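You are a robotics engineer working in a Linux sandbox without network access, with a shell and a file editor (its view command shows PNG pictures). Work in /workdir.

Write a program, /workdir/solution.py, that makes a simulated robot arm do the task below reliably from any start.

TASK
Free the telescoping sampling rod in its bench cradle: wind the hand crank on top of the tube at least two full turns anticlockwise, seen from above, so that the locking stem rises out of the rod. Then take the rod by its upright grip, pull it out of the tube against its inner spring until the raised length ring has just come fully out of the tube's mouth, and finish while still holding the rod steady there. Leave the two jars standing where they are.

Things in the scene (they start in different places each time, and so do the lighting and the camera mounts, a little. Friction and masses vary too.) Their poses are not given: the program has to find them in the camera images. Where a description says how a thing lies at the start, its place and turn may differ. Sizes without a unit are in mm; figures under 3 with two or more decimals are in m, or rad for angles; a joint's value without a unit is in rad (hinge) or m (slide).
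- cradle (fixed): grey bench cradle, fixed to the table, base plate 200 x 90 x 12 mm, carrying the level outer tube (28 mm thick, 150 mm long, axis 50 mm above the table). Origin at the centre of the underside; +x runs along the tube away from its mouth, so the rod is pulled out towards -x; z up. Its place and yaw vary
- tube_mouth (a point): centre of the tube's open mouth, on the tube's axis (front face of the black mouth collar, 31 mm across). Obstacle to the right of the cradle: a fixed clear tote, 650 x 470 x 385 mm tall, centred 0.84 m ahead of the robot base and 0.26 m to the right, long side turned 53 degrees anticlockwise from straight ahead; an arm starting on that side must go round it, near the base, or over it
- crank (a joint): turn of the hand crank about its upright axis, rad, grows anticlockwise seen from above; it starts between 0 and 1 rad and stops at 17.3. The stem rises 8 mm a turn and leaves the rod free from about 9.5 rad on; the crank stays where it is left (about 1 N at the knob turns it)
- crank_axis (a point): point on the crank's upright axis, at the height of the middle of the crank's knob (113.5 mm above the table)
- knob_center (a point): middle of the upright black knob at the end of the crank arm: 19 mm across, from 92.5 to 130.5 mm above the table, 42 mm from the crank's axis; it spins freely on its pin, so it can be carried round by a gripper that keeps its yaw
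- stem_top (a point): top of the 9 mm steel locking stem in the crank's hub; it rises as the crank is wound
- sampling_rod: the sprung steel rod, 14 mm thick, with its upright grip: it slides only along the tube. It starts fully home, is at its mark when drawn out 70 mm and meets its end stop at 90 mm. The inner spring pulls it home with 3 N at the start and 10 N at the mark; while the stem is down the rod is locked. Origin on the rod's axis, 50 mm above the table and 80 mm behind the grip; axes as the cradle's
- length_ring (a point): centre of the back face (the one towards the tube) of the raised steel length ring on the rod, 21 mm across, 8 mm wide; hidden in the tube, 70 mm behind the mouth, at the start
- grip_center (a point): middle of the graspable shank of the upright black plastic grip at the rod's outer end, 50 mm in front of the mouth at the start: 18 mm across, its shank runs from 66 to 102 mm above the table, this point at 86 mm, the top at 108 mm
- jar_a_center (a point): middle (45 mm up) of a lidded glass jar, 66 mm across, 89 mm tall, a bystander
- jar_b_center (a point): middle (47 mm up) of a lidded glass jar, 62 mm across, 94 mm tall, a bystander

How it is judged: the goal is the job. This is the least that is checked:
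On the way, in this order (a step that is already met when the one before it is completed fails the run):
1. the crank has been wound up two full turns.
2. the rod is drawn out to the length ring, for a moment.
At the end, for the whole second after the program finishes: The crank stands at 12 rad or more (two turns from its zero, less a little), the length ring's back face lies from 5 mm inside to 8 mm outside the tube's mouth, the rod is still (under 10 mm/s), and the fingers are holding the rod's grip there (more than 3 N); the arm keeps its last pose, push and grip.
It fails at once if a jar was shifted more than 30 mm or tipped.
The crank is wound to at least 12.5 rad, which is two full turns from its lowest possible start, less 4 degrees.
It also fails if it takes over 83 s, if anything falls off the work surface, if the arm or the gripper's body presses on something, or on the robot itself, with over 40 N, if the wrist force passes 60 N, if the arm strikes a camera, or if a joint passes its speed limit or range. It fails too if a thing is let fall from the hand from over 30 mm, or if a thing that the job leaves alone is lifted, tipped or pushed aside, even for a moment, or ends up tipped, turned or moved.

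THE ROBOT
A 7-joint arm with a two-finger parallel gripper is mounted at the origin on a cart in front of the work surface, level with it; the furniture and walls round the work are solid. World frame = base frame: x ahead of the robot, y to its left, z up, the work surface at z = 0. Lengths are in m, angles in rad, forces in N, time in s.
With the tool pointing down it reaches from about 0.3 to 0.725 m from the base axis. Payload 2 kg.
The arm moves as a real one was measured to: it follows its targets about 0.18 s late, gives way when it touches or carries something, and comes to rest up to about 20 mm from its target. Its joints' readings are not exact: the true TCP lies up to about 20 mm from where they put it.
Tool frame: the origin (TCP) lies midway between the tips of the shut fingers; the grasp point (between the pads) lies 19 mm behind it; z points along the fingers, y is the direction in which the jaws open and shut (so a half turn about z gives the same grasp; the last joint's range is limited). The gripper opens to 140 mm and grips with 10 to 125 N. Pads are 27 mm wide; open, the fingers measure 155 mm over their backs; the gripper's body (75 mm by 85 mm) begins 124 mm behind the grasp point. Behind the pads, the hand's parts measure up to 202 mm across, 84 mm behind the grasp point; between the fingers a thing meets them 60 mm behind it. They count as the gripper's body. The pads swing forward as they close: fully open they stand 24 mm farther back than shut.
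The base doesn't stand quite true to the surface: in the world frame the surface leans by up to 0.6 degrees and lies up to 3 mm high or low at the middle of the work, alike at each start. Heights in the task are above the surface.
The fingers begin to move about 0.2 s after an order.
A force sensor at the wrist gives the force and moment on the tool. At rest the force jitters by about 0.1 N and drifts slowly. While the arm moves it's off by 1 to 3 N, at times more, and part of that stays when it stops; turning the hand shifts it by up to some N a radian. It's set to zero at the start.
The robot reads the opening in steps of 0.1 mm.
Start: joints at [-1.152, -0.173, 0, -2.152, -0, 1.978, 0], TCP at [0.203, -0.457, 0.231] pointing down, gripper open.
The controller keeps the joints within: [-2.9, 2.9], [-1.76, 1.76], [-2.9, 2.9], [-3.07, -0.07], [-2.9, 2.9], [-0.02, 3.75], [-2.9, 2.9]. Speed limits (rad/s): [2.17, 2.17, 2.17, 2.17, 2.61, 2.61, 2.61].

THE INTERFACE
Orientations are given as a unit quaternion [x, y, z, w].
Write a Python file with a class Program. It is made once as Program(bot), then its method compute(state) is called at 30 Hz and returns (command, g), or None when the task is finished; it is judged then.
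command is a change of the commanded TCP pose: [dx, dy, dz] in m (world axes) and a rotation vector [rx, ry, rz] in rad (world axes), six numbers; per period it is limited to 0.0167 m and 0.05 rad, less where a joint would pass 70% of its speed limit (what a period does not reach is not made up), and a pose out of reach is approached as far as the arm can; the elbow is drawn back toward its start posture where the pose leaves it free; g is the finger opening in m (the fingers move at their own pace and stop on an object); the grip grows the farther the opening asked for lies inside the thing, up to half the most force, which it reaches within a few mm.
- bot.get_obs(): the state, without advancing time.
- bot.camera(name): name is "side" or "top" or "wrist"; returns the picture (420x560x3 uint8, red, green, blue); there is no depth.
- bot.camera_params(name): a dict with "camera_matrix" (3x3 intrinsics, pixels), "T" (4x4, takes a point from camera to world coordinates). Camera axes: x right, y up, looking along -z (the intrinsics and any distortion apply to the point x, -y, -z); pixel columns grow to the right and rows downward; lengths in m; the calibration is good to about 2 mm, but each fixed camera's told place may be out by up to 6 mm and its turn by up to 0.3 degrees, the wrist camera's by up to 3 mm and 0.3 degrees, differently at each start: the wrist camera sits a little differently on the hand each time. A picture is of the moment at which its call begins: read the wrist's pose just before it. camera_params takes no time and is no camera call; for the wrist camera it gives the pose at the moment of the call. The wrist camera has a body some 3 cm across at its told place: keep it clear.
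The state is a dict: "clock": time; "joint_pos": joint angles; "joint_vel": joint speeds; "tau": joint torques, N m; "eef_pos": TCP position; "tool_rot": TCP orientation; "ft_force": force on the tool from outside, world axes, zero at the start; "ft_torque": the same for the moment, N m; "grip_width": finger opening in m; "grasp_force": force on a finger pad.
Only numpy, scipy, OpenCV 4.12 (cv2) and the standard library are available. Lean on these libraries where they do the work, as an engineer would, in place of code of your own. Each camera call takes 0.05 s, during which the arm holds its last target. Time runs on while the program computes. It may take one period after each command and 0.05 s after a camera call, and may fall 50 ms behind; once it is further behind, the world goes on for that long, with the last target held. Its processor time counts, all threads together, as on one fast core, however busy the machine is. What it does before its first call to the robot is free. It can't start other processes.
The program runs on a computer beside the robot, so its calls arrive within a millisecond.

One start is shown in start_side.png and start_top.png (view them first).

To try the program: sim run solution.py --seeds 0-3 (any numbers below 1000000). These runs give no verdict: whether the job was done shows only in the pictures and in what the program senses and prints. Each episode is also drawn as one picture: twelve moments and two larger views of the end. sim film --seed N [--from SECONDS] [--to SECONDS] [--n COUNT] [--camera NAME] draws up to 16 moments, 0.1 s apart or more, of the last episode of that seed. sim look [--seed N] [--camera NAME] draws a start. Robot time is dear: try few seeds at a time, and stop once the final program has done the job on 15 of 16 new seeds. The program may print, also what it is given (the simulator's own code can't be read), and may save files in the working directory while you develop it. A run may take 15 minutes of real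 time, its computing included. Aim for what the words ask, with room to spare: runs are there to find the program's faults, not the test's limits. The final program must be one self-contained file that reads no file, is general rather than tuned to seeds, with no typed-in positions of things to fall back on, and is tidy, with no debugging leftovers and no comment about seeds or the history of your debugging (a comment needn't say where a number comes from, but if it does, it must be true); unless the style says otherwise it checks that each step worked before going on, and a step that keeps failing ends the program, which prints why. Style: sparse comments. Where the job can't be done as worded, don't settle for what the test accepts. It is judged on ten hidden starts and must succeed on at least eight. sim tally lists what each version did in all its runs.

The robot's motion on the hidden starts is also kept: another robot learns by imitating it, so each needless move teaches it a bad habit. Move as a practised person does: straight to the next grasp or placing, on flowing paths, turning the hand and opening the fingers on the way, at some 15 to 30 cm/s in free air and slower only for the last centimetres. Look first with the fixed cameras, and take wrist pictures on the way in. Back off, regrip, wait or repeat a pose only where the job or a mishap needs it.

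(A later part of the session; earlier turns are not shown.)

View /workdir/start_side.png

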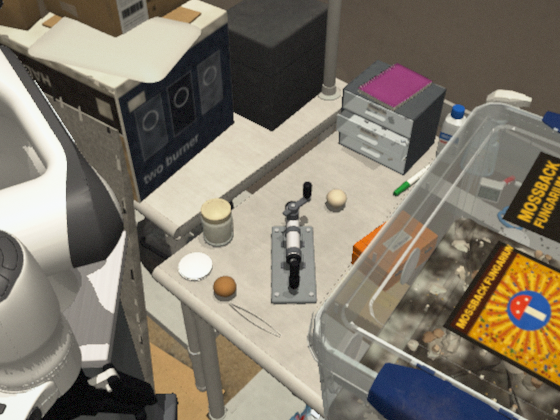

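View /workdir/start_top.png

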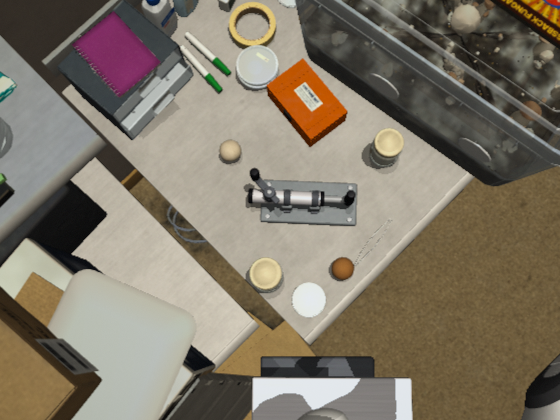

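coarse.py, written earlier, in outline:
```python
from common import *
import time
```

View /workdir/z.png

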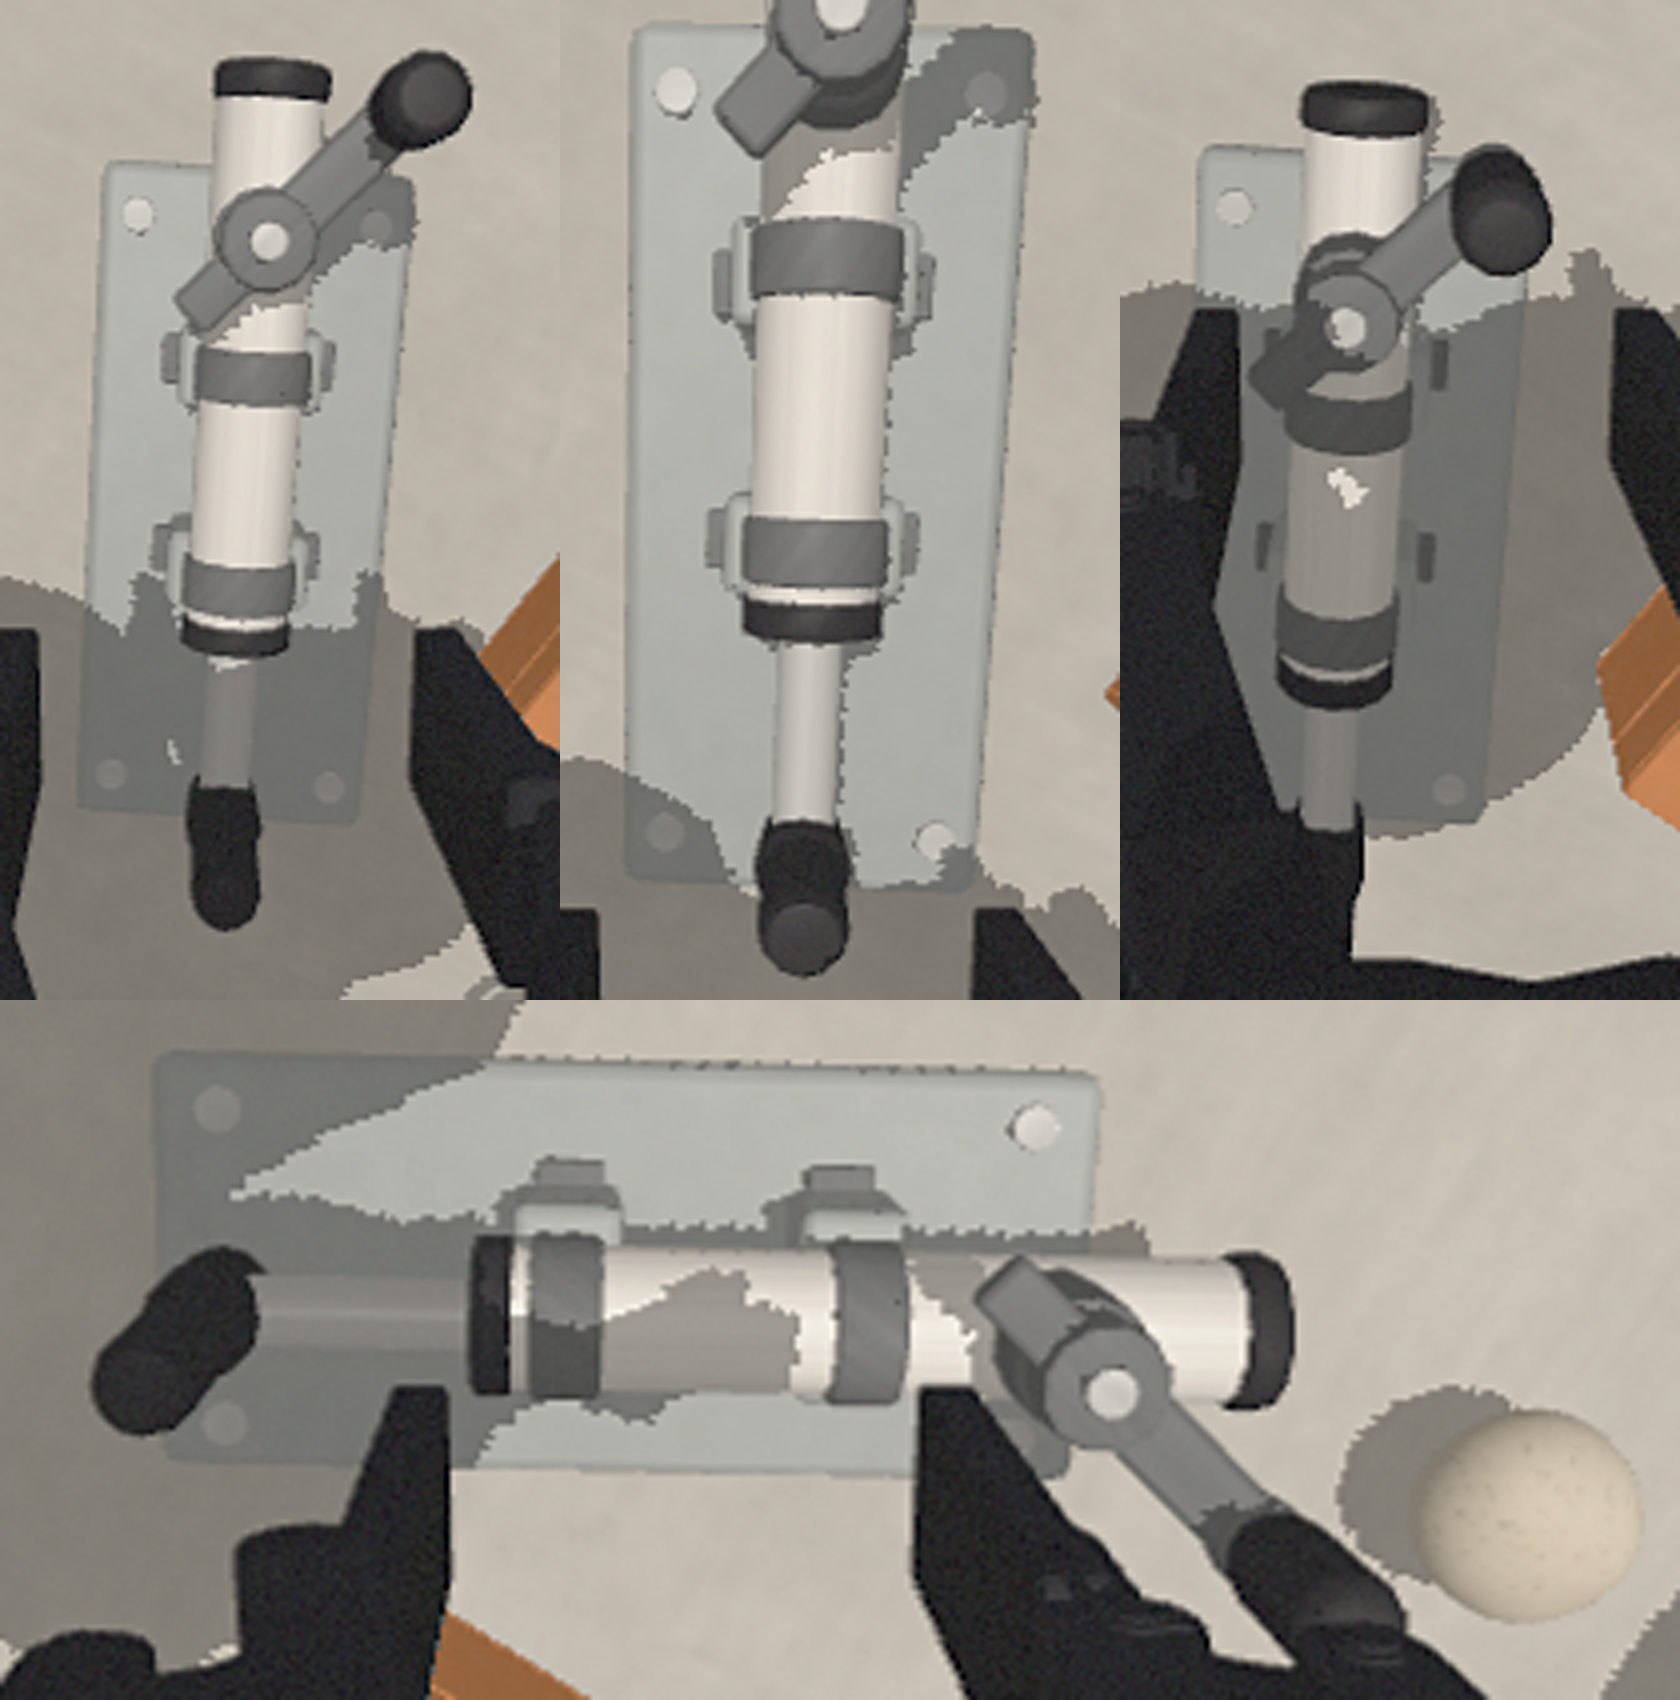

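```bash
cd /workdir; cat > vis.py <<'E'
import cv2
import numpy as np
from scipy.ndimage import map_coordinates
from scipy.optimize import least_squares
from scipy.spatial.transform import Rotation

UP = np.array([0.0, 0.0, 1.0])

# Cradle geometry in its own frame.
MOUTH_X = -0.030
GRIP_X = MOUTH_X - 0.050
CRANK_X = 0.080
CRANK_R = 0.042
AXIS_Z = 0.050
MARK = 0.070

# The estimate of the cradle: place, yaw, lean, the knob's bearing and the rod's travel.
X, Y, Z, YAW, ROLL, PITCH, KNOB, PULL = range(8)

# Cylinders: carrier, two end points (mm), radius (mm), lightness.
BACKGROUND = 0.55
PARTS = [
    ("base", (-25, 0, 50), (115, 0, 50), 14, 0.8),
    ("base", (-30, 0, 50), (-23, 0, 50), 15.5, 0.0),
    ("base", (113, 0, 50), (121, 0, 50), 15.5, 0.0),
    ("base", (-20, 0, 50), (-6, 0, 50), 15.3, 0.25),
    ("base", (37, 0, 50), (51, 0, 50), 15.3, 0.25),
    ("base", (80, 0, 55), (80, 0, 80), 14, 0.2),
    ("base", (80, 0, 80), (80, 0, 94), 12, 0.25),
    ("base", (80, 0, 94), (80, 0, 96), 4.5, 0.8),
    ("crank", (-25, 0, 87), (44, 0, 87), 7, 0.25),
    ("crank", (42, 0, 92.5), (42, 0, 130.5), 9.5, 0.0),
    ("rod", (-80, 0, 50), (40, 0, 50), 7, 0.6),
    ("rod", (-80, 0, 40), (-80, 0, 64), 11, 0.0),
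    ("rod", (-80, 0, 64), (-80, 0, 108), 9, 0.0),
]


def to_world(est, pts, carrier="base"):
    pts = np.asarray(pts, float)
    if carrier == "crank":
        pts = Rotation.from_rotvec(est[KNOB] * UP).apply(pts) + (CRANK_X, 0, 0)
    elif carrier == "rod":
        pts = pts - (est[PULL], 0, 0)
    return Rotation.from_euler("xyz", est[[ROLL, PITCH, YAW]]).apply(pts) + est[:3]


class View:
    """A picture with the calibration it was taken with."""

    def __init__(self, image, params):
        self.image = image
        self.gray = np.sqrt(cv2.cvtColor(image, cv2.COLOR_RGB2GRAY).astype(np.float32))
        self.K = np.asarray(params["camera_matrix"])
        self.eye = np.asarray(params["T"])[:3, 3]
        self.axes = np.asarray(params["T"])[:3, :3] * (1, -1, -1)
        self.clear = np.zeros(self.gray.shape, np.uint8)
        self.clear[3:-3, 3:-3] = 1

    def project(self, pts):
        q = (pts - self.eye) @ self.axes @ self.K.T
        return q[..., :2] / q[..., 2:]

    def rays(self, uv):
        d = np.c_[uv, np.ones(len(uv))] @ np.linalg.inv(self.K).T @ self.axes.T
        return d / np.linalg.norm(d, axis=1, keepdims=True)

    def on_plane(self, uv, z):
        d = self.rays(np.atleast_2d(uv))
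        return self.eye + d * (z - self.eye[2]) / d[:, 2:]

    def sample(self, uv, layer=None, order=1):
        layer = self.gray if layer is None else layer
        return map_coordinates(layer, [uv[..., 1], uv[..., 0]], order=order, mode="nearest")

    def mask_fingers(self, tcp, rot, opening):
        tips = [(-0.017, s * (opening / 2 - 0.003), 0.002) for s in (1, -1)]
        (u0, v), (u1, _) = np.sort(self.project(tcp + rot.apply(tips)), axis=0).astype(int)
        self.clear[v:, :u0] = self.clear[v:, u1:] = self.clear[380:] = 0


def first_hit(view, uv, cylinders):
    """Index of the cylinder seen at each pixel, -1 for none."""
    d = view.rays(uv)
    depths = [np.full(len(uv), 9.0)]
    for p0, p1, radius in cylinders:
        length = np.linalg.norm(p1 - p0)
        axis, o = (p1 - p0) / length, view.eye - p0
        da, oa = d @ axis + 1e-12, o @ axis
        a, b, c = 1 - da**2 + 1e-12, d @ o - da * oa, o @ o - oa**2 - radius**2
        root = np.sqrt(np.maximum(b * b - a * c, 0))
        caps = np.sort([-oa / da, (length - oa) / da], axis=0)
        near, far = np.maximum((-b - root) / a, caps[0]), np.minimum((-b + root) / a, caps[1])
        depths.append(np.where(near < far, near, np.inf))
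    return np.argmin(depths, axis=0) - 1


class Outline:
    """Visible edge points of the model, with image normals pointing from dark to light."""

    def __init__(self, view, est):
        ends = [np.array(p[1:3]) / 1000 for p in PARTS]
        cylinders = [(*to_world(est, e, p[0]), p[3] / 1000) for e, p in zip(ends, PARTS)]
        pts, tangents, owner = [], [], []
        for i, ((p0, p1), (carrier, *_), (_, _, r)) in enumerate(zip(ends, PARTS, cylinders)):
            frame = to_world(est, np.vstack([np.zeros(3), np.eye(3)]), carrier)
            eye = (frame[1:] - frame[0]) @ (view.eye - frame[0]) - p0
            length = np.linalg.norm(p1 - p0)
            axis = (p1 - p0) / length
            e1 = eye - (eye @ axis) * axis
            half = np.arccos(min(r / np.linalg.norm(e1), 1))
            e1 /= np.linalg.norm(e1)
            e2 = np.cross(axis, e1)
            a = np.linspace(0, 2 * np.pi, int(2 * np.pi * r / 0.002), endpoint=False)[:, None]
            for end in (p0, p1):
                pts.append(end + r * (np.cos(a) * e1 + np.sin(a) * e2))
                tangents.append(np.cos(a) * e2 - np.sin(a) * e1)
            along = p0 + np.arange(0.0015, length, 0.003)[:, None] * axis
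            for s in (half, -half):
                pts.append(along + r * (np.cos(s) * e1 + np.sin(s) * e2))
                tangents.append(np.tile(axis, (len(along), 1)))
            owner += [i] * (2 * len(a) + 2 * len(along))
        self.pts, self.owner = np.vstack(pts), np.array(owner)
        self.carrier = np.array([p[0] for p in PARTS])[self.owner]
        world = self.world(est)
        uv = view.project(world)
        t = view.project(self.world(est, 1e-4 * np.vstack(tangents))) - uv
        n = t[:, ::-1] * (1, -1) / np.linalg.norm(t, axis=1, keepdims=True)
        close, wide = ([first_hit(view, uv + s * n, cylinders) for s in (k, -k)] for k in (0.15, 1.2))
        shade = np.array([p[4] for p in PARTS] + [BACKGROUND])
        step = shade[close[0]] - shade[close[1]]
        keep = ((close[0] == self.owner) | (close[1] == self.owner)) & (np.abs(step) > 0.28)
        keep &= (close[0] == wide[0]) & (close[1] == wide[1]) & (view.sample(uv, view.clear, 0) > 0)
        self.pts, self.owner, self.carrier = self.pts[keep], self.owner[keep], self.carrier[keep]
        self.uv, self.normal = uv[keep], (n * np.sign(step)[:, None])[keep]

    def world(self, est, nudge=0.0):
        out = self.pts + nudge
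        for carrier in ("base", "crank", "rod"):
            rows = self.carrier == carrier
            if rows.any():
                out[rows] = to_world(est, out[rows], carrier)
        return out

    def match(self, view, reach):
        """Offset along each normal to the image's edge, and whether one was found."""
        s = np.arange(-reach - 1, reach + 1.01, 0.25)
        profile = view.sample(self.uv[:, None] + s[:, None] * self.normal[:, None])
        rise, s = profile[:, 8:] - profile[:, :-8], s[4:-4]
        best = np.argmax(rise * np.exp(-0.5 * (s / reach) ** 2), axis=1)
        peak = rise[np.arange(len(best)), best]
        w = np.maximum(rise - 0.5 * peak[:, None], 0) * (np.abs(s - s[best, None]) < 1.3)
        return (w @ s) / (w.sum(1) + 1e-9), peak > 0.9


def fit_model(view, est, spread, reaches=(5, 3, 2)):
    """Fit the model's edges to the picture; spread is the doubt in each entry of est (0 = fixed)."""
    spread = np.asarray(spread, float)
    free = spread > 0
    prior, u = est.copy(), np.zeros(free.sum())

    def expand(v):
        e = prior.copy()
        e[free] += v * spread[free]
        return e

    for reach in reaches:
        edges = Outline(view, expand(u))
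        offset, found = edges.match(view, reach)
        if found.sum() < 25:
            return prior, 0.0

        def misfit(v):
            moved = view.project(edges.world(expand(v))) - edges.uv
            return ((moved * edges.normal).sum(1) - offset)[found]

        r0 = misfit(u)
        J = np.column_stack([(misfit(u + 1e-3 * e) - r0) / 1e-3 for e in np.eye(len(u))])
        u = u + least_squares(lambda d: np.r_[r0 + J @ d, 0.3 * (u + d)], 0 * u, loss="cauchy", f_scale=reach / 4).x
    return expand(u), np.sum(np.abs(misfit(u)) < 1.0) / len(found)


def shift_model(view, est, reach):
    """Slide the model over the picture to where its edges agree best."""
    edges = Outline(view, est)
    smooth = cv2.GaussianBlur(view.gray, (0, 0), 1.5)
    padded = [np.pad(np.tanh(g) * view.clear, reach) for g in np.gradient(smooth)[::-1]]
    size = 2 * reach + 1
    score = np.zeros((size, size))
    for (u, v), n in zip(np.rint(edges.uv).astype(int), edges.normal):
        score += sum(k * g[v:v + size, u:u + size] for k, g in zip(n, padded))
    shift = np.array(cv2.minMaxLoc(score)[3]) - reach
    a, b = view.on_plane(edges.uv.mean(0) + np.outer((0, 1), shift), est[Z] + AXIS_Z)
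    return est + np.r_[b - a, np.zeros(5)]


def find_knob(view, est):
    """Bearing of the knob: the darkest place on its circle."""
    bearings = np.radians(np.arange(-180, 180, 3))
    pts = [(CRANK_X + r * np.cos(b + s), r * np.sin(b + s), z) for b in bearings
           for r, z, s in ((0.02, 0.09, 0), (0.03, 0.09, 0), (CRANK_R, 0.10, 0), (CRANK_R, 0.125, 0),
                           (CRANK_R, 0.115, 0.14), (CRANK_R, 0.115, -0.14))]
    light = view.sample(view.project(to_world(est, pts))).reshape(len(bearings), -1)
    return bearings[np.argmin(light.sum(1))]
E
cat > cal.py <<'E'
from coarse import *
import vis,time
from vis import *
log,pics,c=pickle.load(open(glob.glob('d/p2*')[0],'rb'))
def draw(v,e,f=4,sz=(130,90)):
    o=Outline(v,e);off,fd=o.match(v,2)
    im=cv2.resize((255*(v.image/255.)**.6).astype(np.uint8)[...,::-1],None,fx=f,fy=f,interpolation=cv2.INTER_CUBIC)
    for p,a,b in zip(o.uv,off,fd):cv2.circle(im,tuple(np.rint((p+.5)*f-.5).astype(int)),1,(0,255,0) if b and abs(a)<1 else (0,0,255),-1)
    c=(o.uv.min(0)+o.uv.max(0))/2*f
    return cv2.getRectSubPix(im,(sz[0]*f,sz[1]*f),tuple(map(float,np.rint(c))))
def mk(p):
    v=View(p[1],p[2])
    if p[0]=='wrist':v.mask_fingers(p[3]['eef_pos'],Rotation.from_quat(p[3]['tool_rot']),p[3]['grip_width'])
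    return v
if __name__=='__main__':
  v=mk(pics[0]);e=np.array([c[0],c[1],0,c[2],0,0,0,0]);e[KNOB]=find_knob(v,e)
  e,q=fit_model(v,e,[.01,.01,0,.1,0,0,.2,0],(3,2,2));print(e,q);o=[];E=[]
  for p in pics[2:14]:
    t=time.time();v=mk(p);e1=shift_model(v,e,35);e1,q=fit_model(v,e1,[.01,.01,.01,.05,.01,.01,.1,0]);print(e1,q,time.time()-t);o.append(draw(v,e1,3,(280,260)));E.append(e1)
  pickle.dump(E,open('d/E.pk','wb'))
  cv2.imwrite('z.png',np.vstack([np.hstack([o[3],o[7]]),np.hstack([o[9],o[11]])]))
E
OMP_NUM_THREADS=1 python3 cal.py
```

View /workdir/z.png

```text
[ 0.5779  0.1121  0.      1.2291  0.      0.     -0.7497  0.    ] 0.8914728682170543
[ 0.5879  0.095   0.005   1.2123 -0.0406  0.012  -0.7607  0.    ] 0.8238805970149253 0.18329763412475586
[ 0.5881  0.0956  0.0055  1.2146 -0.0392  0.0048 -0.7627  0.    ] 0.8328445747800587 0.23924565315246582
[ 0.5892  0.0994  0.0069  1.2135 -0.0341 -0.0289 -0.7376  0.    ] 0.753968253968254 0.24342894554138184
[ 0.5892  0.0995  0.0068  1.2124 -0.0333 -0.0268 -0.7369  0.    ] 0.7461139896373057 0.16700339317321777
[ 0.5893  0.1012  0.0093  1.2149 -0.0484 -0.0097 -0.7376  0.    ] 0.739413680781759 0.1600935459136963
[ 0.5891  0.1013  0.0094  1.2115 -0.0475 -0.0065 -0.7333  0.    ] 0.711038961038961 0.18912482261657715
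[ 0.5871  0.0963  0.0058  1.2218 -0.0383  0.0375 -0.6921  0.    ] 0.8015564202334631 0.1256110668182373
[ 0.5878  0.0962  0.0058  1.2249 -0.0518  0.0349 -0.6712  0.    ] 0.8235294117647058 0.13056230545043945
[ 0.5906  0.1035  0.008   1.2182 -0.032  -0.009  -0.7195  0.    ] 0.8245614035087719 0.23530220985412598
[ 0.5907  0.1034  0.0081  1.2185 -0.0354 -0.0065 -0.7139  0.    ] 0.84 0.2251298427581787
[ 0.6     0.1014  0.0005  1.2575 -0.0609  0.0006 -0.7769  0.    ] 0.6965174129353234 0.28768110275268555
[ 0.6041  0.1022  0.0027  1.2892 -0.1008 -0.0176 -0.814   0.    ] 0.717948717948718 0.3124275207519531
```

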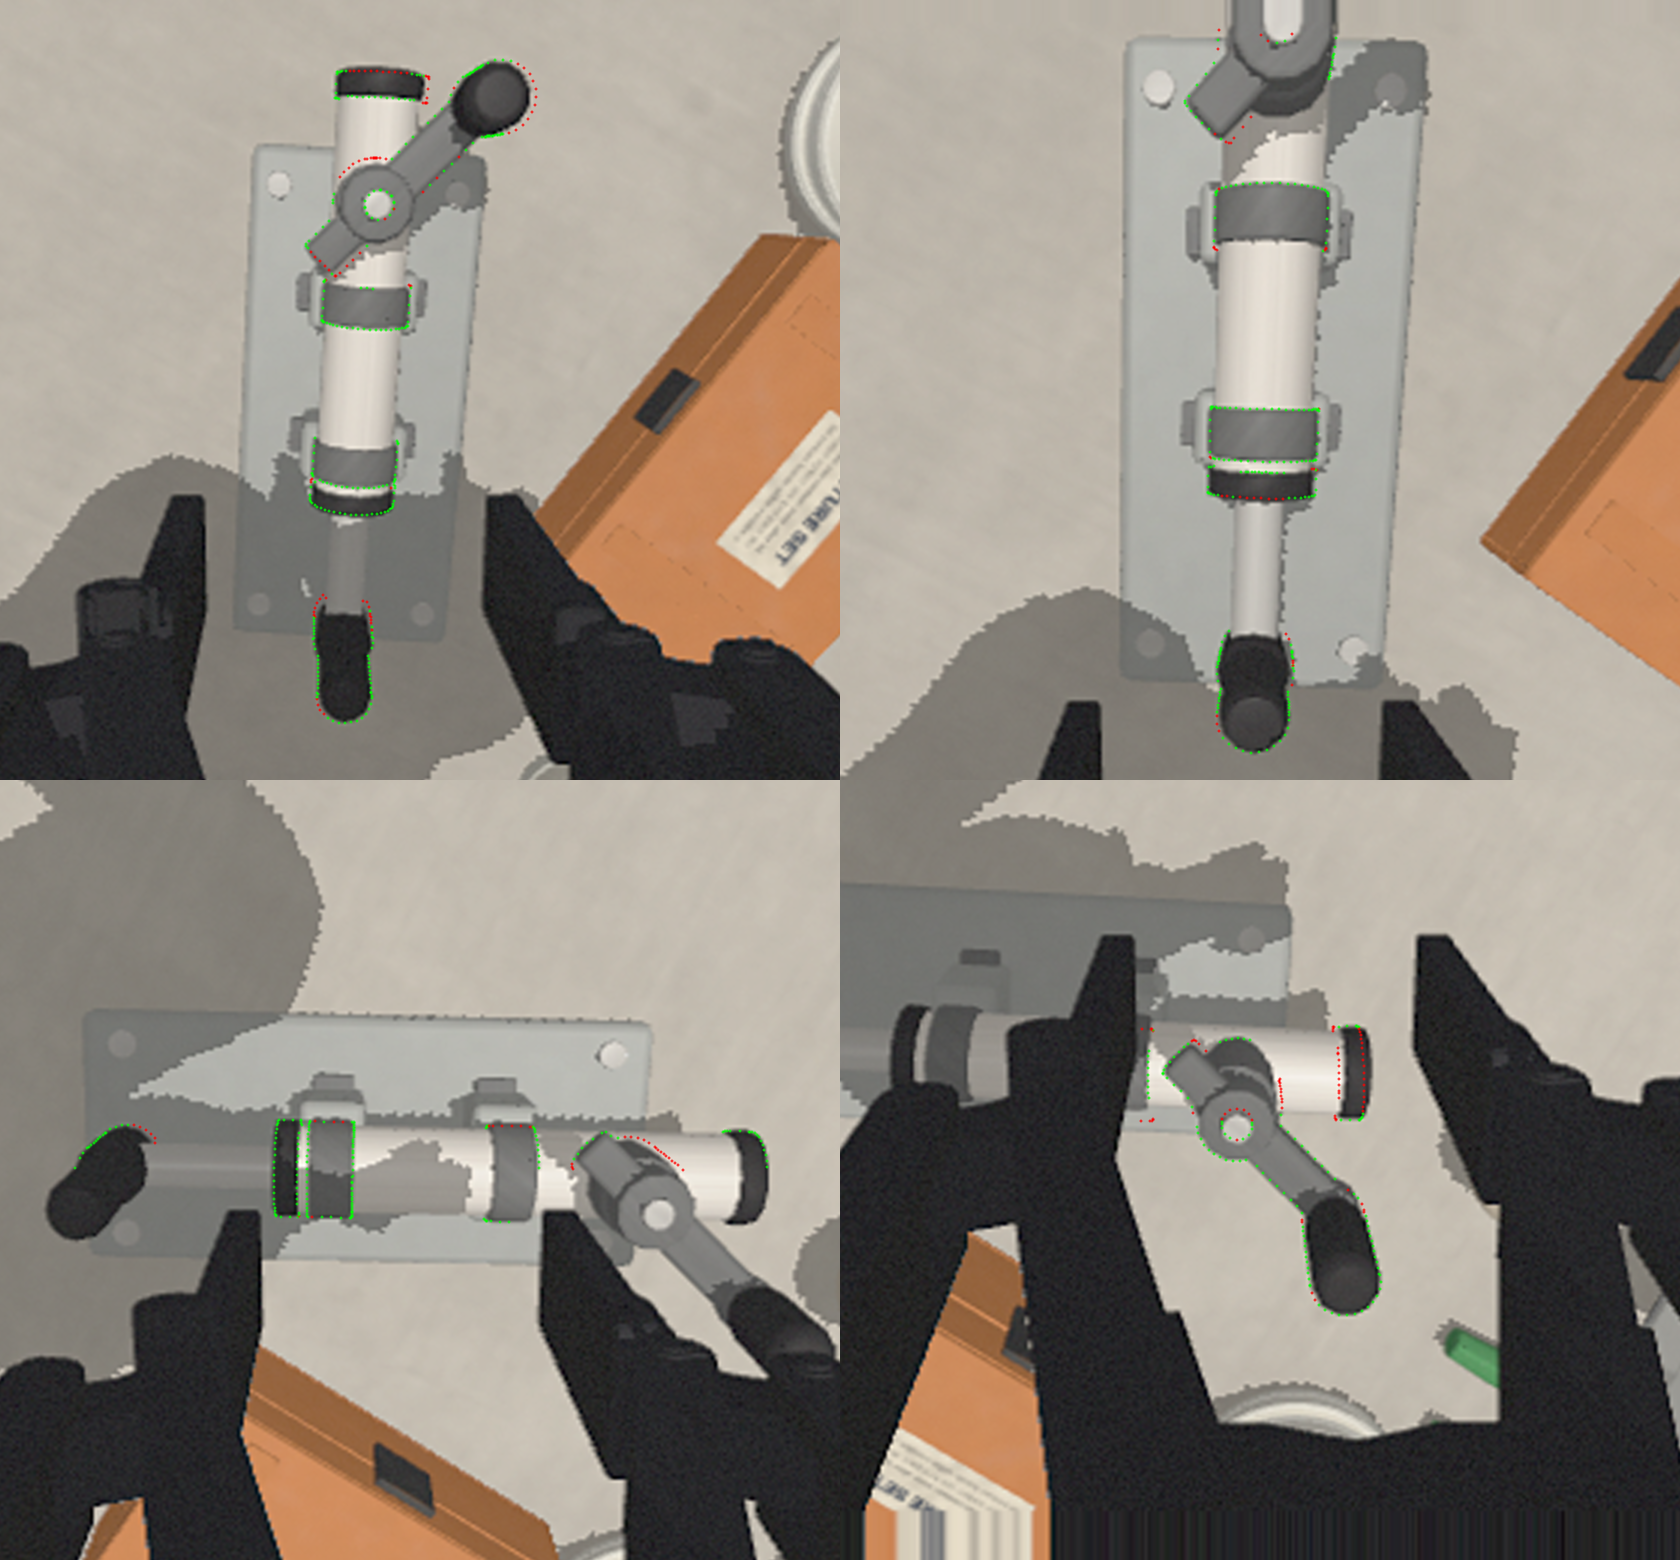

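```bash
cd /workdir; cat > cal2.py <<'E'
from cal import *
names=dict(m1=-23,c0=113,c1=121.5,cr=15.5,s0=-20,s1=-6,s2=37,s3=51,sr=15.3,cx=80,br=13,bz=80,hr=12,hz=94,sz=96,a0=-25,ar=7,az=87,gr=11,g0=41,g1=64,wx=88,wy=33,wr=4.5,gx=-80,kr=9.5,kz=130.5,gz=108)
sig=dict.fromkeys(names,3.);sig.update(gx=.2,kr=.2,kz=.5,gz=.5)
def parts(d):
    g=type('o',(),d)
    return [("base", (-25, 0, 50), (115, 0, 50), 14, 0.8),
    ("base", (-30, 0, 50), (g.m1, 0, 50), 15.5, 0.0),
    ("base", (g.c0, 0, 50), (g.c1, 0, 50), g.cr, 0.0),
    ("base", (g.s0, 0, 50), (g.s1, 0, 50), g.sr, 0.25),
    ("base", (g.s2, 0, 50), (g.s3, 0, 50), g.sr, 0.25),
    ("base", (g.cx, 0, 60), (g.cx, 0, g.bz), g.br, 0.2),
    ("base", (g.cx, 0, g.bz), (g.cx, 0, g.hz), g.hr, 0.25),
    ("base", (g.cx, 0, g.hz), (g.cx, 0, g.sz), 4.5, 0.8),
    ("crank", (g.a0, 0, g.az), (44, 0, g.az), g.ar, 0.25),
    ("crank", (42, 0, 92.5), (42, 0, g.kz), g.kr, 0.0),
    ("rod", (g.gx, 0, 50), (40, 0, 50), 7, 0.6),
    ("rod", (g.gx, 0, g.g0), (g.gx, 0, g.g1), g.gr, 0.0),
    ("rod", (g.gx, 0, g.g1), (g.gx, 0, g.gz), 9, 0.0)]+[("base",(a*g.wx+0,b*g.wy,12),(a*g.wx,b*g.wy,13.5),g.wr,.9) for a in(1,-1) for b in (1,-1)]
E=pickle.load(open('d/E.pk','rb'));idx=[1,3,5,7,9,11];V=[mk(pics[2+i]) for i in idx];E=[E[i] for i in idx];E[-1]=E[-2].copy()
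for e in E:e[ROLL]=-.02;e[PITCH]=0
d=dict(names);K=list(d)
for it in range(6):
    vis.PARTS[:]=parts(d);vis.CRANK_X=d['cx']/1000;S=[]
    A=lambda P:(np.array([p[1] for p in P])/1e3,np.array([p[2] for p in P])/1e3,np.array([p[3] for p in P])/1e3)
    p0,p1,r=A(vis.PARTS)
    for v,e in zip(V,E):
        o=Outline(v,e);off,fd=o.match(v,4 if it<3 else 2);w=o.owner
        t=((o.pts-p0[w])*(p1-p0)[w]).sum(1)/((p1-p0)[w]**2).sum(1);rad=(o.pts-p0[w]-t[:,None]*(p1-p0)[w])/r[w,None];S.append((o,off,fd,t,rad))
    def f(x):
        dd=dict(zip(K,x[:len(K)]));p0,p1,r=A(parts(dd));vis.CRANK_X=dd['cx']/1000;EE=x[len(K):].reshape(-1,7)/1000;res=[]
        for v,e,(o,off,fd,t,rad) in zip(V,EE,S):
            w=o.owner;o.pts=p0[w]+t[:,None]*(p1-p0)[w]+rad*r[w,None]
            res.append((((v.project(o.world(np.r_[e,0]))-o.uv)*o.normal).sum(1)-off)[fd])
        res.append(np.array([(dd[k]-names[k])/sig[k]*.3 for k in K]))
        res.append(((EE-EE.mean(0))/[.002,.002,.001,.004,.004,.004,.001]*.6).ravel())
        return np.concatenate(res)
    s=least_squares(f,np.r_[[d[k] for k in K],np.array(E)[:,:7].ravel()*1000],loss='soft_l1' if it<3 else 'cauchy',f_scale=.5,max_nfev=12)
    d=dict(zip(K,s.x));E=[np.r_[e/1000,0] for e in s.x[len(K):].reshape(-1,7)]
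print({k:round(float(v),1) for k,v in d.items()});print(np.array(E),np.median(abs(s.fun)))
vis.PARTS[:]=parts(d);vis.CRANK_X=d['cx']/1000
o=[draw(v,e,3,(280,260)) for v,e in zip(V,E)]
cv2.imwrite('z.png',np.vstack([np.hstack([o[1],o[2]]),np.hstack([o[4],o[5]])]))
E
OMP_NUM_THREADS=1 python3 cal2.py
```

View /workdir/z.png

```text
{'m1': -22.5, 'c0': 115.3, 'c1': 123.8, 'cr': 14.7, 's0': -19.1, 's1': -5.4, 's2': 38.3, 's3': 51.6, 'sr': 15.6, 'cx': 80.0, 'br': 12.8, 'bz': 79.8, 'hr': 10.4, 'hz': 97.7, 'sz': 93.6, 'a0': -25.0, 'ar': 7.1, 'az': 88.7, 'gr': 10.3, 'g0': 39.7, 'g1': 61.1, 'wx': 85.7, 'wy': 34.3, 'wr': 4.3, 'gx': -80.5, 'kr': 9.2, 'kz': 128.6, 'gz': 103.5}
[[ 0.5873  0.0947  0.0058  1.215  -0.032   0.0127 -0.7561  0.    ]
 [ 0.5878  0.0963  0.0052  1.2149 -0.0325  0.0098 -0.7559  0.    ]
 [ 0.5866  0.0974  0.0045  1.2164 -0.028   0.0131 -0.7559  0.    ]
 [ 0.5868  0.0972  0.0058  1.2189 -0.0316  0.0124 -0.7559  0.    ]
 [ 0.5902  0.1017  0.0068  1.2166 -0.0359  0.0157 -0.7559  0.    ]
 [ 0.5909  0.1035  0.0069  1.2156 -0.0353  0.0091 -0.7558  0.    ]] 0.22811450326707988
```

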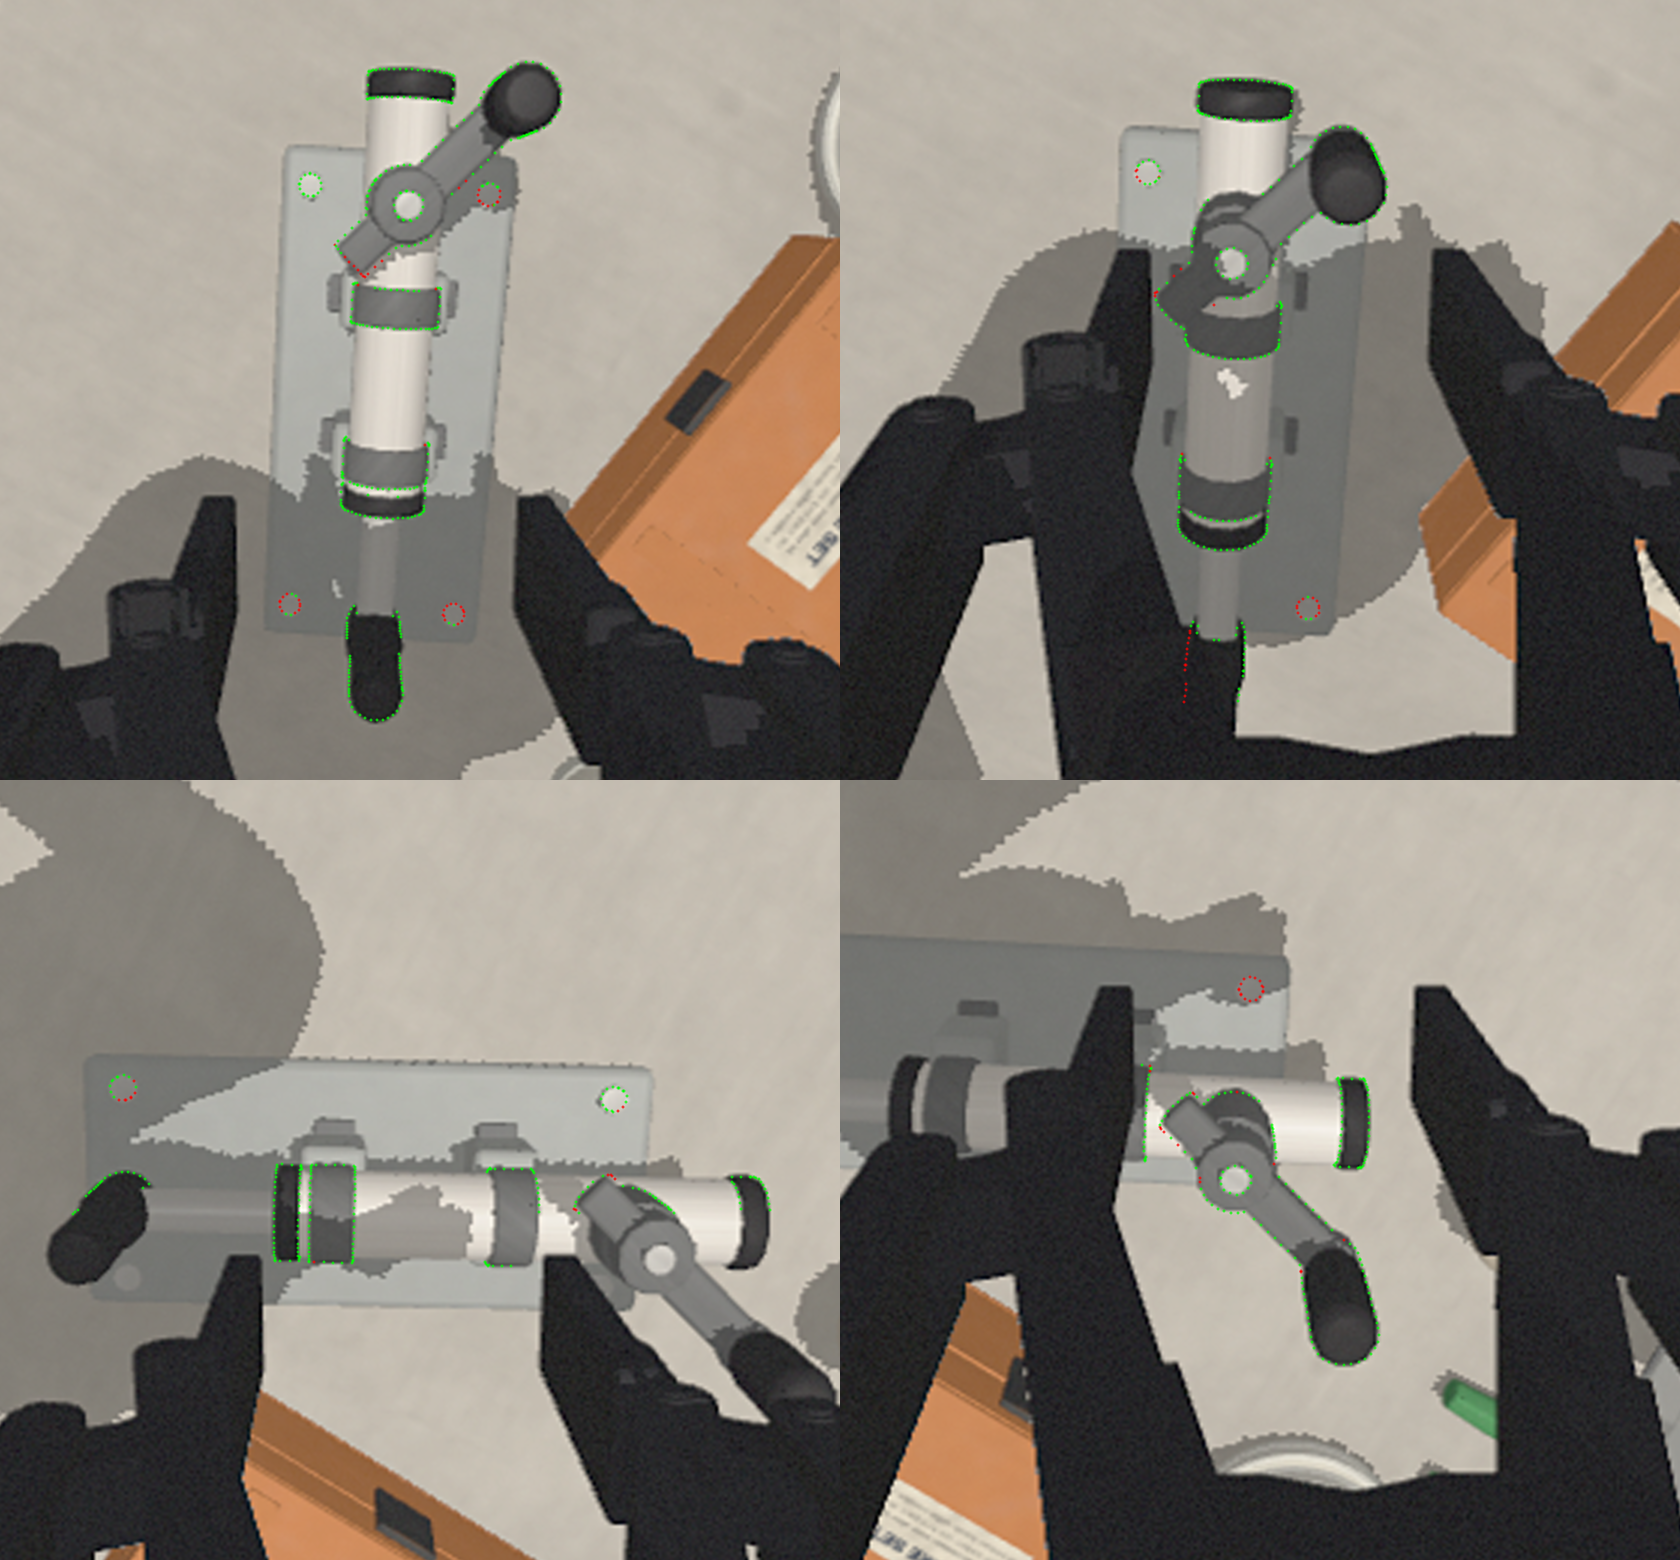

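```bash
cd /workdir; python3 - <<'E'
s=open('vis.py').read()
a=s.index('PARTS = [');b=s.index('def to_world')
s=s[:a]+'''PARTS = [
    ("base", (-25, 0, 50), (118, 0, 50), 14, 0.8),  # tube
    ("base", (-30, 0, 50), (-22.5, 0, 50), 15.5, 0.0),  # mouth collar
    ("base", (115.3, 0, 50), (123.7, 0, 50), 14.8, 0.0),  # end cap
    ("base", (-19, 0, 50), (-5.4, 0, 50), 15.6, 0.25),  # straps
    ("base", (38.3, 0, 50), (51.6, 0, 50), 15.6, 0.25),
    ("base", (80, 0, 60), (80, 0, 80), 12.8, 0.2),  # boss
    ("base", (80, 0, 80), (80, 0, 96), 10.6, 0.25),  # hub
    ("crank", (-25, 0, 88.5), (44, 0, 88.5), 7, 0.25),  # arm
    ("crank", (42, 0, 92.5), (42, 0, 128.6), 9.3, 0.0),  # knob
    ("rod", (-70.6, 0, 50), (60, 0, 50), 7, 0.6),  # rod
    ("rod", (-80.3, 0, 40), (-80.3, 0, 61), 10.3, 0.0),  # foot of the grip
    ("rod", (-80.3, 0, 61), (-80.3, 0, 104), 9, 0.0),  # grip
] + [("base", (x, y, 12), (x, y, 13.5), 4.3, 0.9) for x in (-85.7, 85.7) for y in (-34.3, 34.3)]  # screws


'''+s[b:]
s+='''

def plan_view(view, layer, z, step):
    """Resample a layer of the picture on a level grid over the arm's reach."""
    grid = np.dstack(np.meshgrid(np.arange(0.2, 0.85, step), np.arange(-0.4, 0.5, step)))
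    uv = view.project(np.dstack([grid, np.full(grid.shape[:2], z)])).astype(np.float32)
    return cv2.remap(layer, uv, None, cv2.INTER_LINEAR, borderMode=cv2.BORDER_REPLICATE), grid


def find_cradle(view):
    """Match the tube's light and dark bands at every yaw, then fit the model to the best matches."""
    step, n, middle = 0.003, 38, 0.017
    plan, grid = plan_view(view, cv2.blur(view.gray, (2, 2)), 0.058, step)
    u, v = np.meshgrid(*2 * [np.arange(-n, n + 1) * step])
    bands = [(-0.030, 0.120, 0.012, 0.6), (-0.070, -0.030, 0.006, 0.4), (-0.089, -0.071, 0.009, -1.5),
             (-0.030, -0.023, 0.014, -1.5), (0.115, 0.123, 0.014, -1.5), (-0.019, -0.006, 0.014, -0.7),
             (0.038, 0.051, 0.014, -0.7), (0.067, 0.093, 0.013, -0.7)]
    matches = []
    for yaw in np.radians(np.arange(0, 360, 5)):
        c, s = np.cos(yaw), np.sin(yaw)
        x, y = u * c + v * s + middle, v * c - u * s
        pattern = np.zeros(u.shape, np.float32)
        for x0, x1, half, weight in bands:
            pattern[(x > x0) & (x < x1) & (np.abs(y) < half)] = weight
        pattern[pattern != 0] -= pattern[pattern != 0].mean()
        _, score, _, (i, j) = cv2.minMaxLoc(cv2.matchTemplate(plan, pattern / np.abs(pattern).sum(), cv2.TM_CCORR))
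        matches.append((score, *(grid[j + n, i + n] - middle * np.array([c, s])), 0, yaw, 0, 0, 0, 0))
    for match in sorted(matches, reverse=True)[:8]:
        est = np.array(match[1:])
        est[KNOB] = find_knob(view, est)
        est, quality = fit_model(view, est, (0.01, 0.01, 0, 0.1, 0, 0, 0.2, 0), (3, 2, 2))
        if quality > 0.6:
            print(quality,[round(m[0],2) for m in sorted(matches, reverse=True)[:8]],max(m[0] for m in matches if np.cos(m[4]-est[YAW])<.9))
            return est
    return None


def find_jars(view):
    """Centres of the round cream lids."""
    step = 0.001
    rgb = view.image.astype(np.float32)
    cream = (rgb[..., 1] - rgb[..., 2]) / (rgb[..., 1] + 40) * (rgb[..., 1] > 0.7 * rgb[..., 0])
    plan, grid = plan_view(view, cream, 0.092, step)
    r = np.hypot(*np.meshgrid(*2 * [np.arange(-36, 37) * step]))
    inside, outside = r < 0.029, (r > 0.029) & (r < 0.035)
    rim = inside & (r > 0.022)
    kernel = (inside / inside.sum() + rim / rim.sum()) / 2 - outside / outside.sum()
    score = cv2.filter2D(plan, -1, kernel.astype(np.float32))
    jars = []
    for _ in range(5):
        _, sc, _, (i, j) = cv2.minMaxLoc(score)
        jars.append(np.r_[grid[j, i],sc])
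        cv2.circle(score, (i, j), 50, -1, -1)
    return jars
'''
open('vis.py','w').write(s)
E
cat > t.py <<'E'
from cal import *
o=[]
for d in D:
    t=time.time();v=View(*d['top']);e=find_cradle(v);t=time.time()-t;J=np.array(find_jars(v));end=to_world(e,(-.151,0,0))[:2]
    print(e,round(t,2),np.linalg.norm(J[:,:2]-end,axis=1).min());print(J.round(3).tolist());o.append(draw(v,e,3,(140,100)))
cv2.imwrite('z.png',np.vstack([np.hstack(o[i:i+4]) for i in(0,4,8)]))
E
OMP_NUM_THREADS=1 python3 t.py
```

View /workdir/z.png

```text
0.9465478841870824 [3.3, 2.94, 2.62, 2.08, 2.07, 1.82, 1.46, 1.41] 1.458290696144104
[ 0.5775  0.1115  0.      1.2292  0.      0.     -0.741   0.    ] 0.76 0.11370575633184597
[[0.849, 0.176, 0.109], [0.766, 0.236, 0.098], [0.624, -0.09, 0.087], [0.2, 0.16, 0.072], [0.37, 0.14, 0.071]]
0.9399585921325052 [2.77, 2.7, 2.08, 1.96, 1.54, 1.5, 1.45, 1.43] 1.5420465469360352
[ 0.5033  0.0819  0.      1.8871  0.      0.     -1.2626  0.    ] 0.43 0.19232785939140112
[[0.704, 0.054, 0.088], [0.758, 0.243, 0.086], [0.35, 0.155, 0.086], [0.511, 0.385, 0.078], [0.2, 0.157, 0.068]]
0.9828897338403042 [2.89, 2.64, 2.36, 1.69, 1.51, 1.47, 1.47, 1.46] 1.4672294855117798
[ 0.5267  0.0462  0.      1.285   0.      0.     -0.9604  0.    ] 0.48 0.2521798858447867
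[[0.849, 0.177, 0.105], [0.768, 0.238, 0.104], [0.4, 0.139, 0.097], [0.2, 0.16, 0.077], [0.521, 0.388, 0.072]]
0.9416846652267818 [2.93, 2.68, 2.24, 2.04, 1.49, 1.46, 1.46, 1.45] 1.4582972526550293
[ 0.5527  0.0271  0.      1.631   0.      0.     -1.4689  0.    ] 0.42 0.03520763235165509
[[0.763, 0.232, 0.1], [0.849, 0.141, 0.095], [0.573, -0.157, 0.09], [0.2, 0.149, 0.071], [0.382, 0.123, 0.07]]
0.9431818181818182 [3.29, 3.04, 2.6, 2.35, 1.98, 1.78, 1.78, 1.76] 1.9791743755340576
[ 0.5452  0.1743  0.      1.4196  0.      0.     -1.515   0.    ] 0.45 0.15621171016429997
[[0.759, 0.235, 0.099], [0.62, -0.097, 0.086], [0.35, 0.135, 0.08], [0.849, 0.142, 0.078], [0.667, -0.4, 0.074]]
0.8739316239316239 [3.17, 3.02, 2.27, 2.09, 1.53, 1.51, 1.48, 1.47] 1.534135341644287
[ 0.4734  0.133   0.      1.2744  0.      0.     -0.9563  0.    ] 0.46 0.17845482678267308
[[0.755, 0.235, 0.107], [0.589, -0.091, 0.087], [0.346, 0.149, 0.078], [0.849, 0.312, 0.065], [0.659, -0.4, 0.062]]
0.9548387096774194 [2.19, 2.06, 1.8, 1.48, 1.45, 1.44, 1.38, 1.18] 1.4351953268051147
[ 0.5327  0.1518  0.      1.4899  0.      0.     -0.5676  0.    ] 0.41 0.10633896418582447
[[0.849, 0.145, 0.102], [0.763, 0.235, 0.089], [0.391, 0.132, 0.08], [0.553, -0.1, 0.062], [0.671, -0.4, 0.058]]
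0.9386973180076629 [3.0, 2.77, 2.41, 1.98, 1.73, 1.47, 1.42, 1.42] 1.4715602397918701
[ 0.5008  0.098   0.      1.384   0.      0.     -1.2674  0.    ] 0.43 0.14573016095908983
[[0.849, 0.179, 0.105], [0.395, 0.145, 0.105], [0.764, 0.239, 0.101], [0.613, -0.09, 0.068], [0.2, 0.157, 0.063]]
0.9815573770491803 [3.39, 3.05, 2.51, 2.13, 2.03, 1.83, 1.57, 1.53] 1.5686405897140503
[ 0.5413  0.1719  0.      1.7753  0.      0.     -0.6901  0.    ] 0.42 0.1148903236293427
[[0.761, 0.234, 0.1], [0.849, 0.143, 0.096], [0.608, -0.085, 0.081], [0.35, 0.134, 0.079], [0.676, -0.4, 0.073]]
0.974 [3.09, 2.82, 2.5, 2.02, 1.8, 1.72, 1.65, 1.62] 1.8032581806182861
[ 0.5067  0.1559  0.      1.7702  0.      0.     -0.8557  0.    ] 0.41 0.12230235690511473
[[0.849, 0.176, 0.116], [0.768, 0.237, 0.101], [0.373, 0.154, 0.093], [0.678, -0.4, 0.063], [0.61, -0.09, 0.061]]
0.9625550660792952 [2.53, 2.34, 1.94, 1.74, 1.41, 1.36, 1.31, 1.29] 1.4082789421081543
[ 0.4914  0.1659  0.      1.3263  0.      0.     -1.0653  0.    ] 0.42 0.19660221500554212
[[0.849, 0.146, 0.093], [0.579, -0.133, 0.087], [0.762, 0.238, 0.086], [0.709, 0.048, 0.074], [0.2, 0.157, 0.065]]
0.9642857142857143 [2.84, 2.75, 2.26, 2.05, 1.71, 1.47, 1.46, 1.44] 1.4676992893218994
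[ 0.5129  0.1001  0.      1.2458  0.      0.     -1.4193  0.    ] 0.43 0.1479528543053113
[[0.752, 0.236, 0.099], [0.591, -0.12, 0.088], [0.2, 0.144, 0.078], [0.386, 0.119, 0.073], [0.7, 0.046, 0.062]]
```

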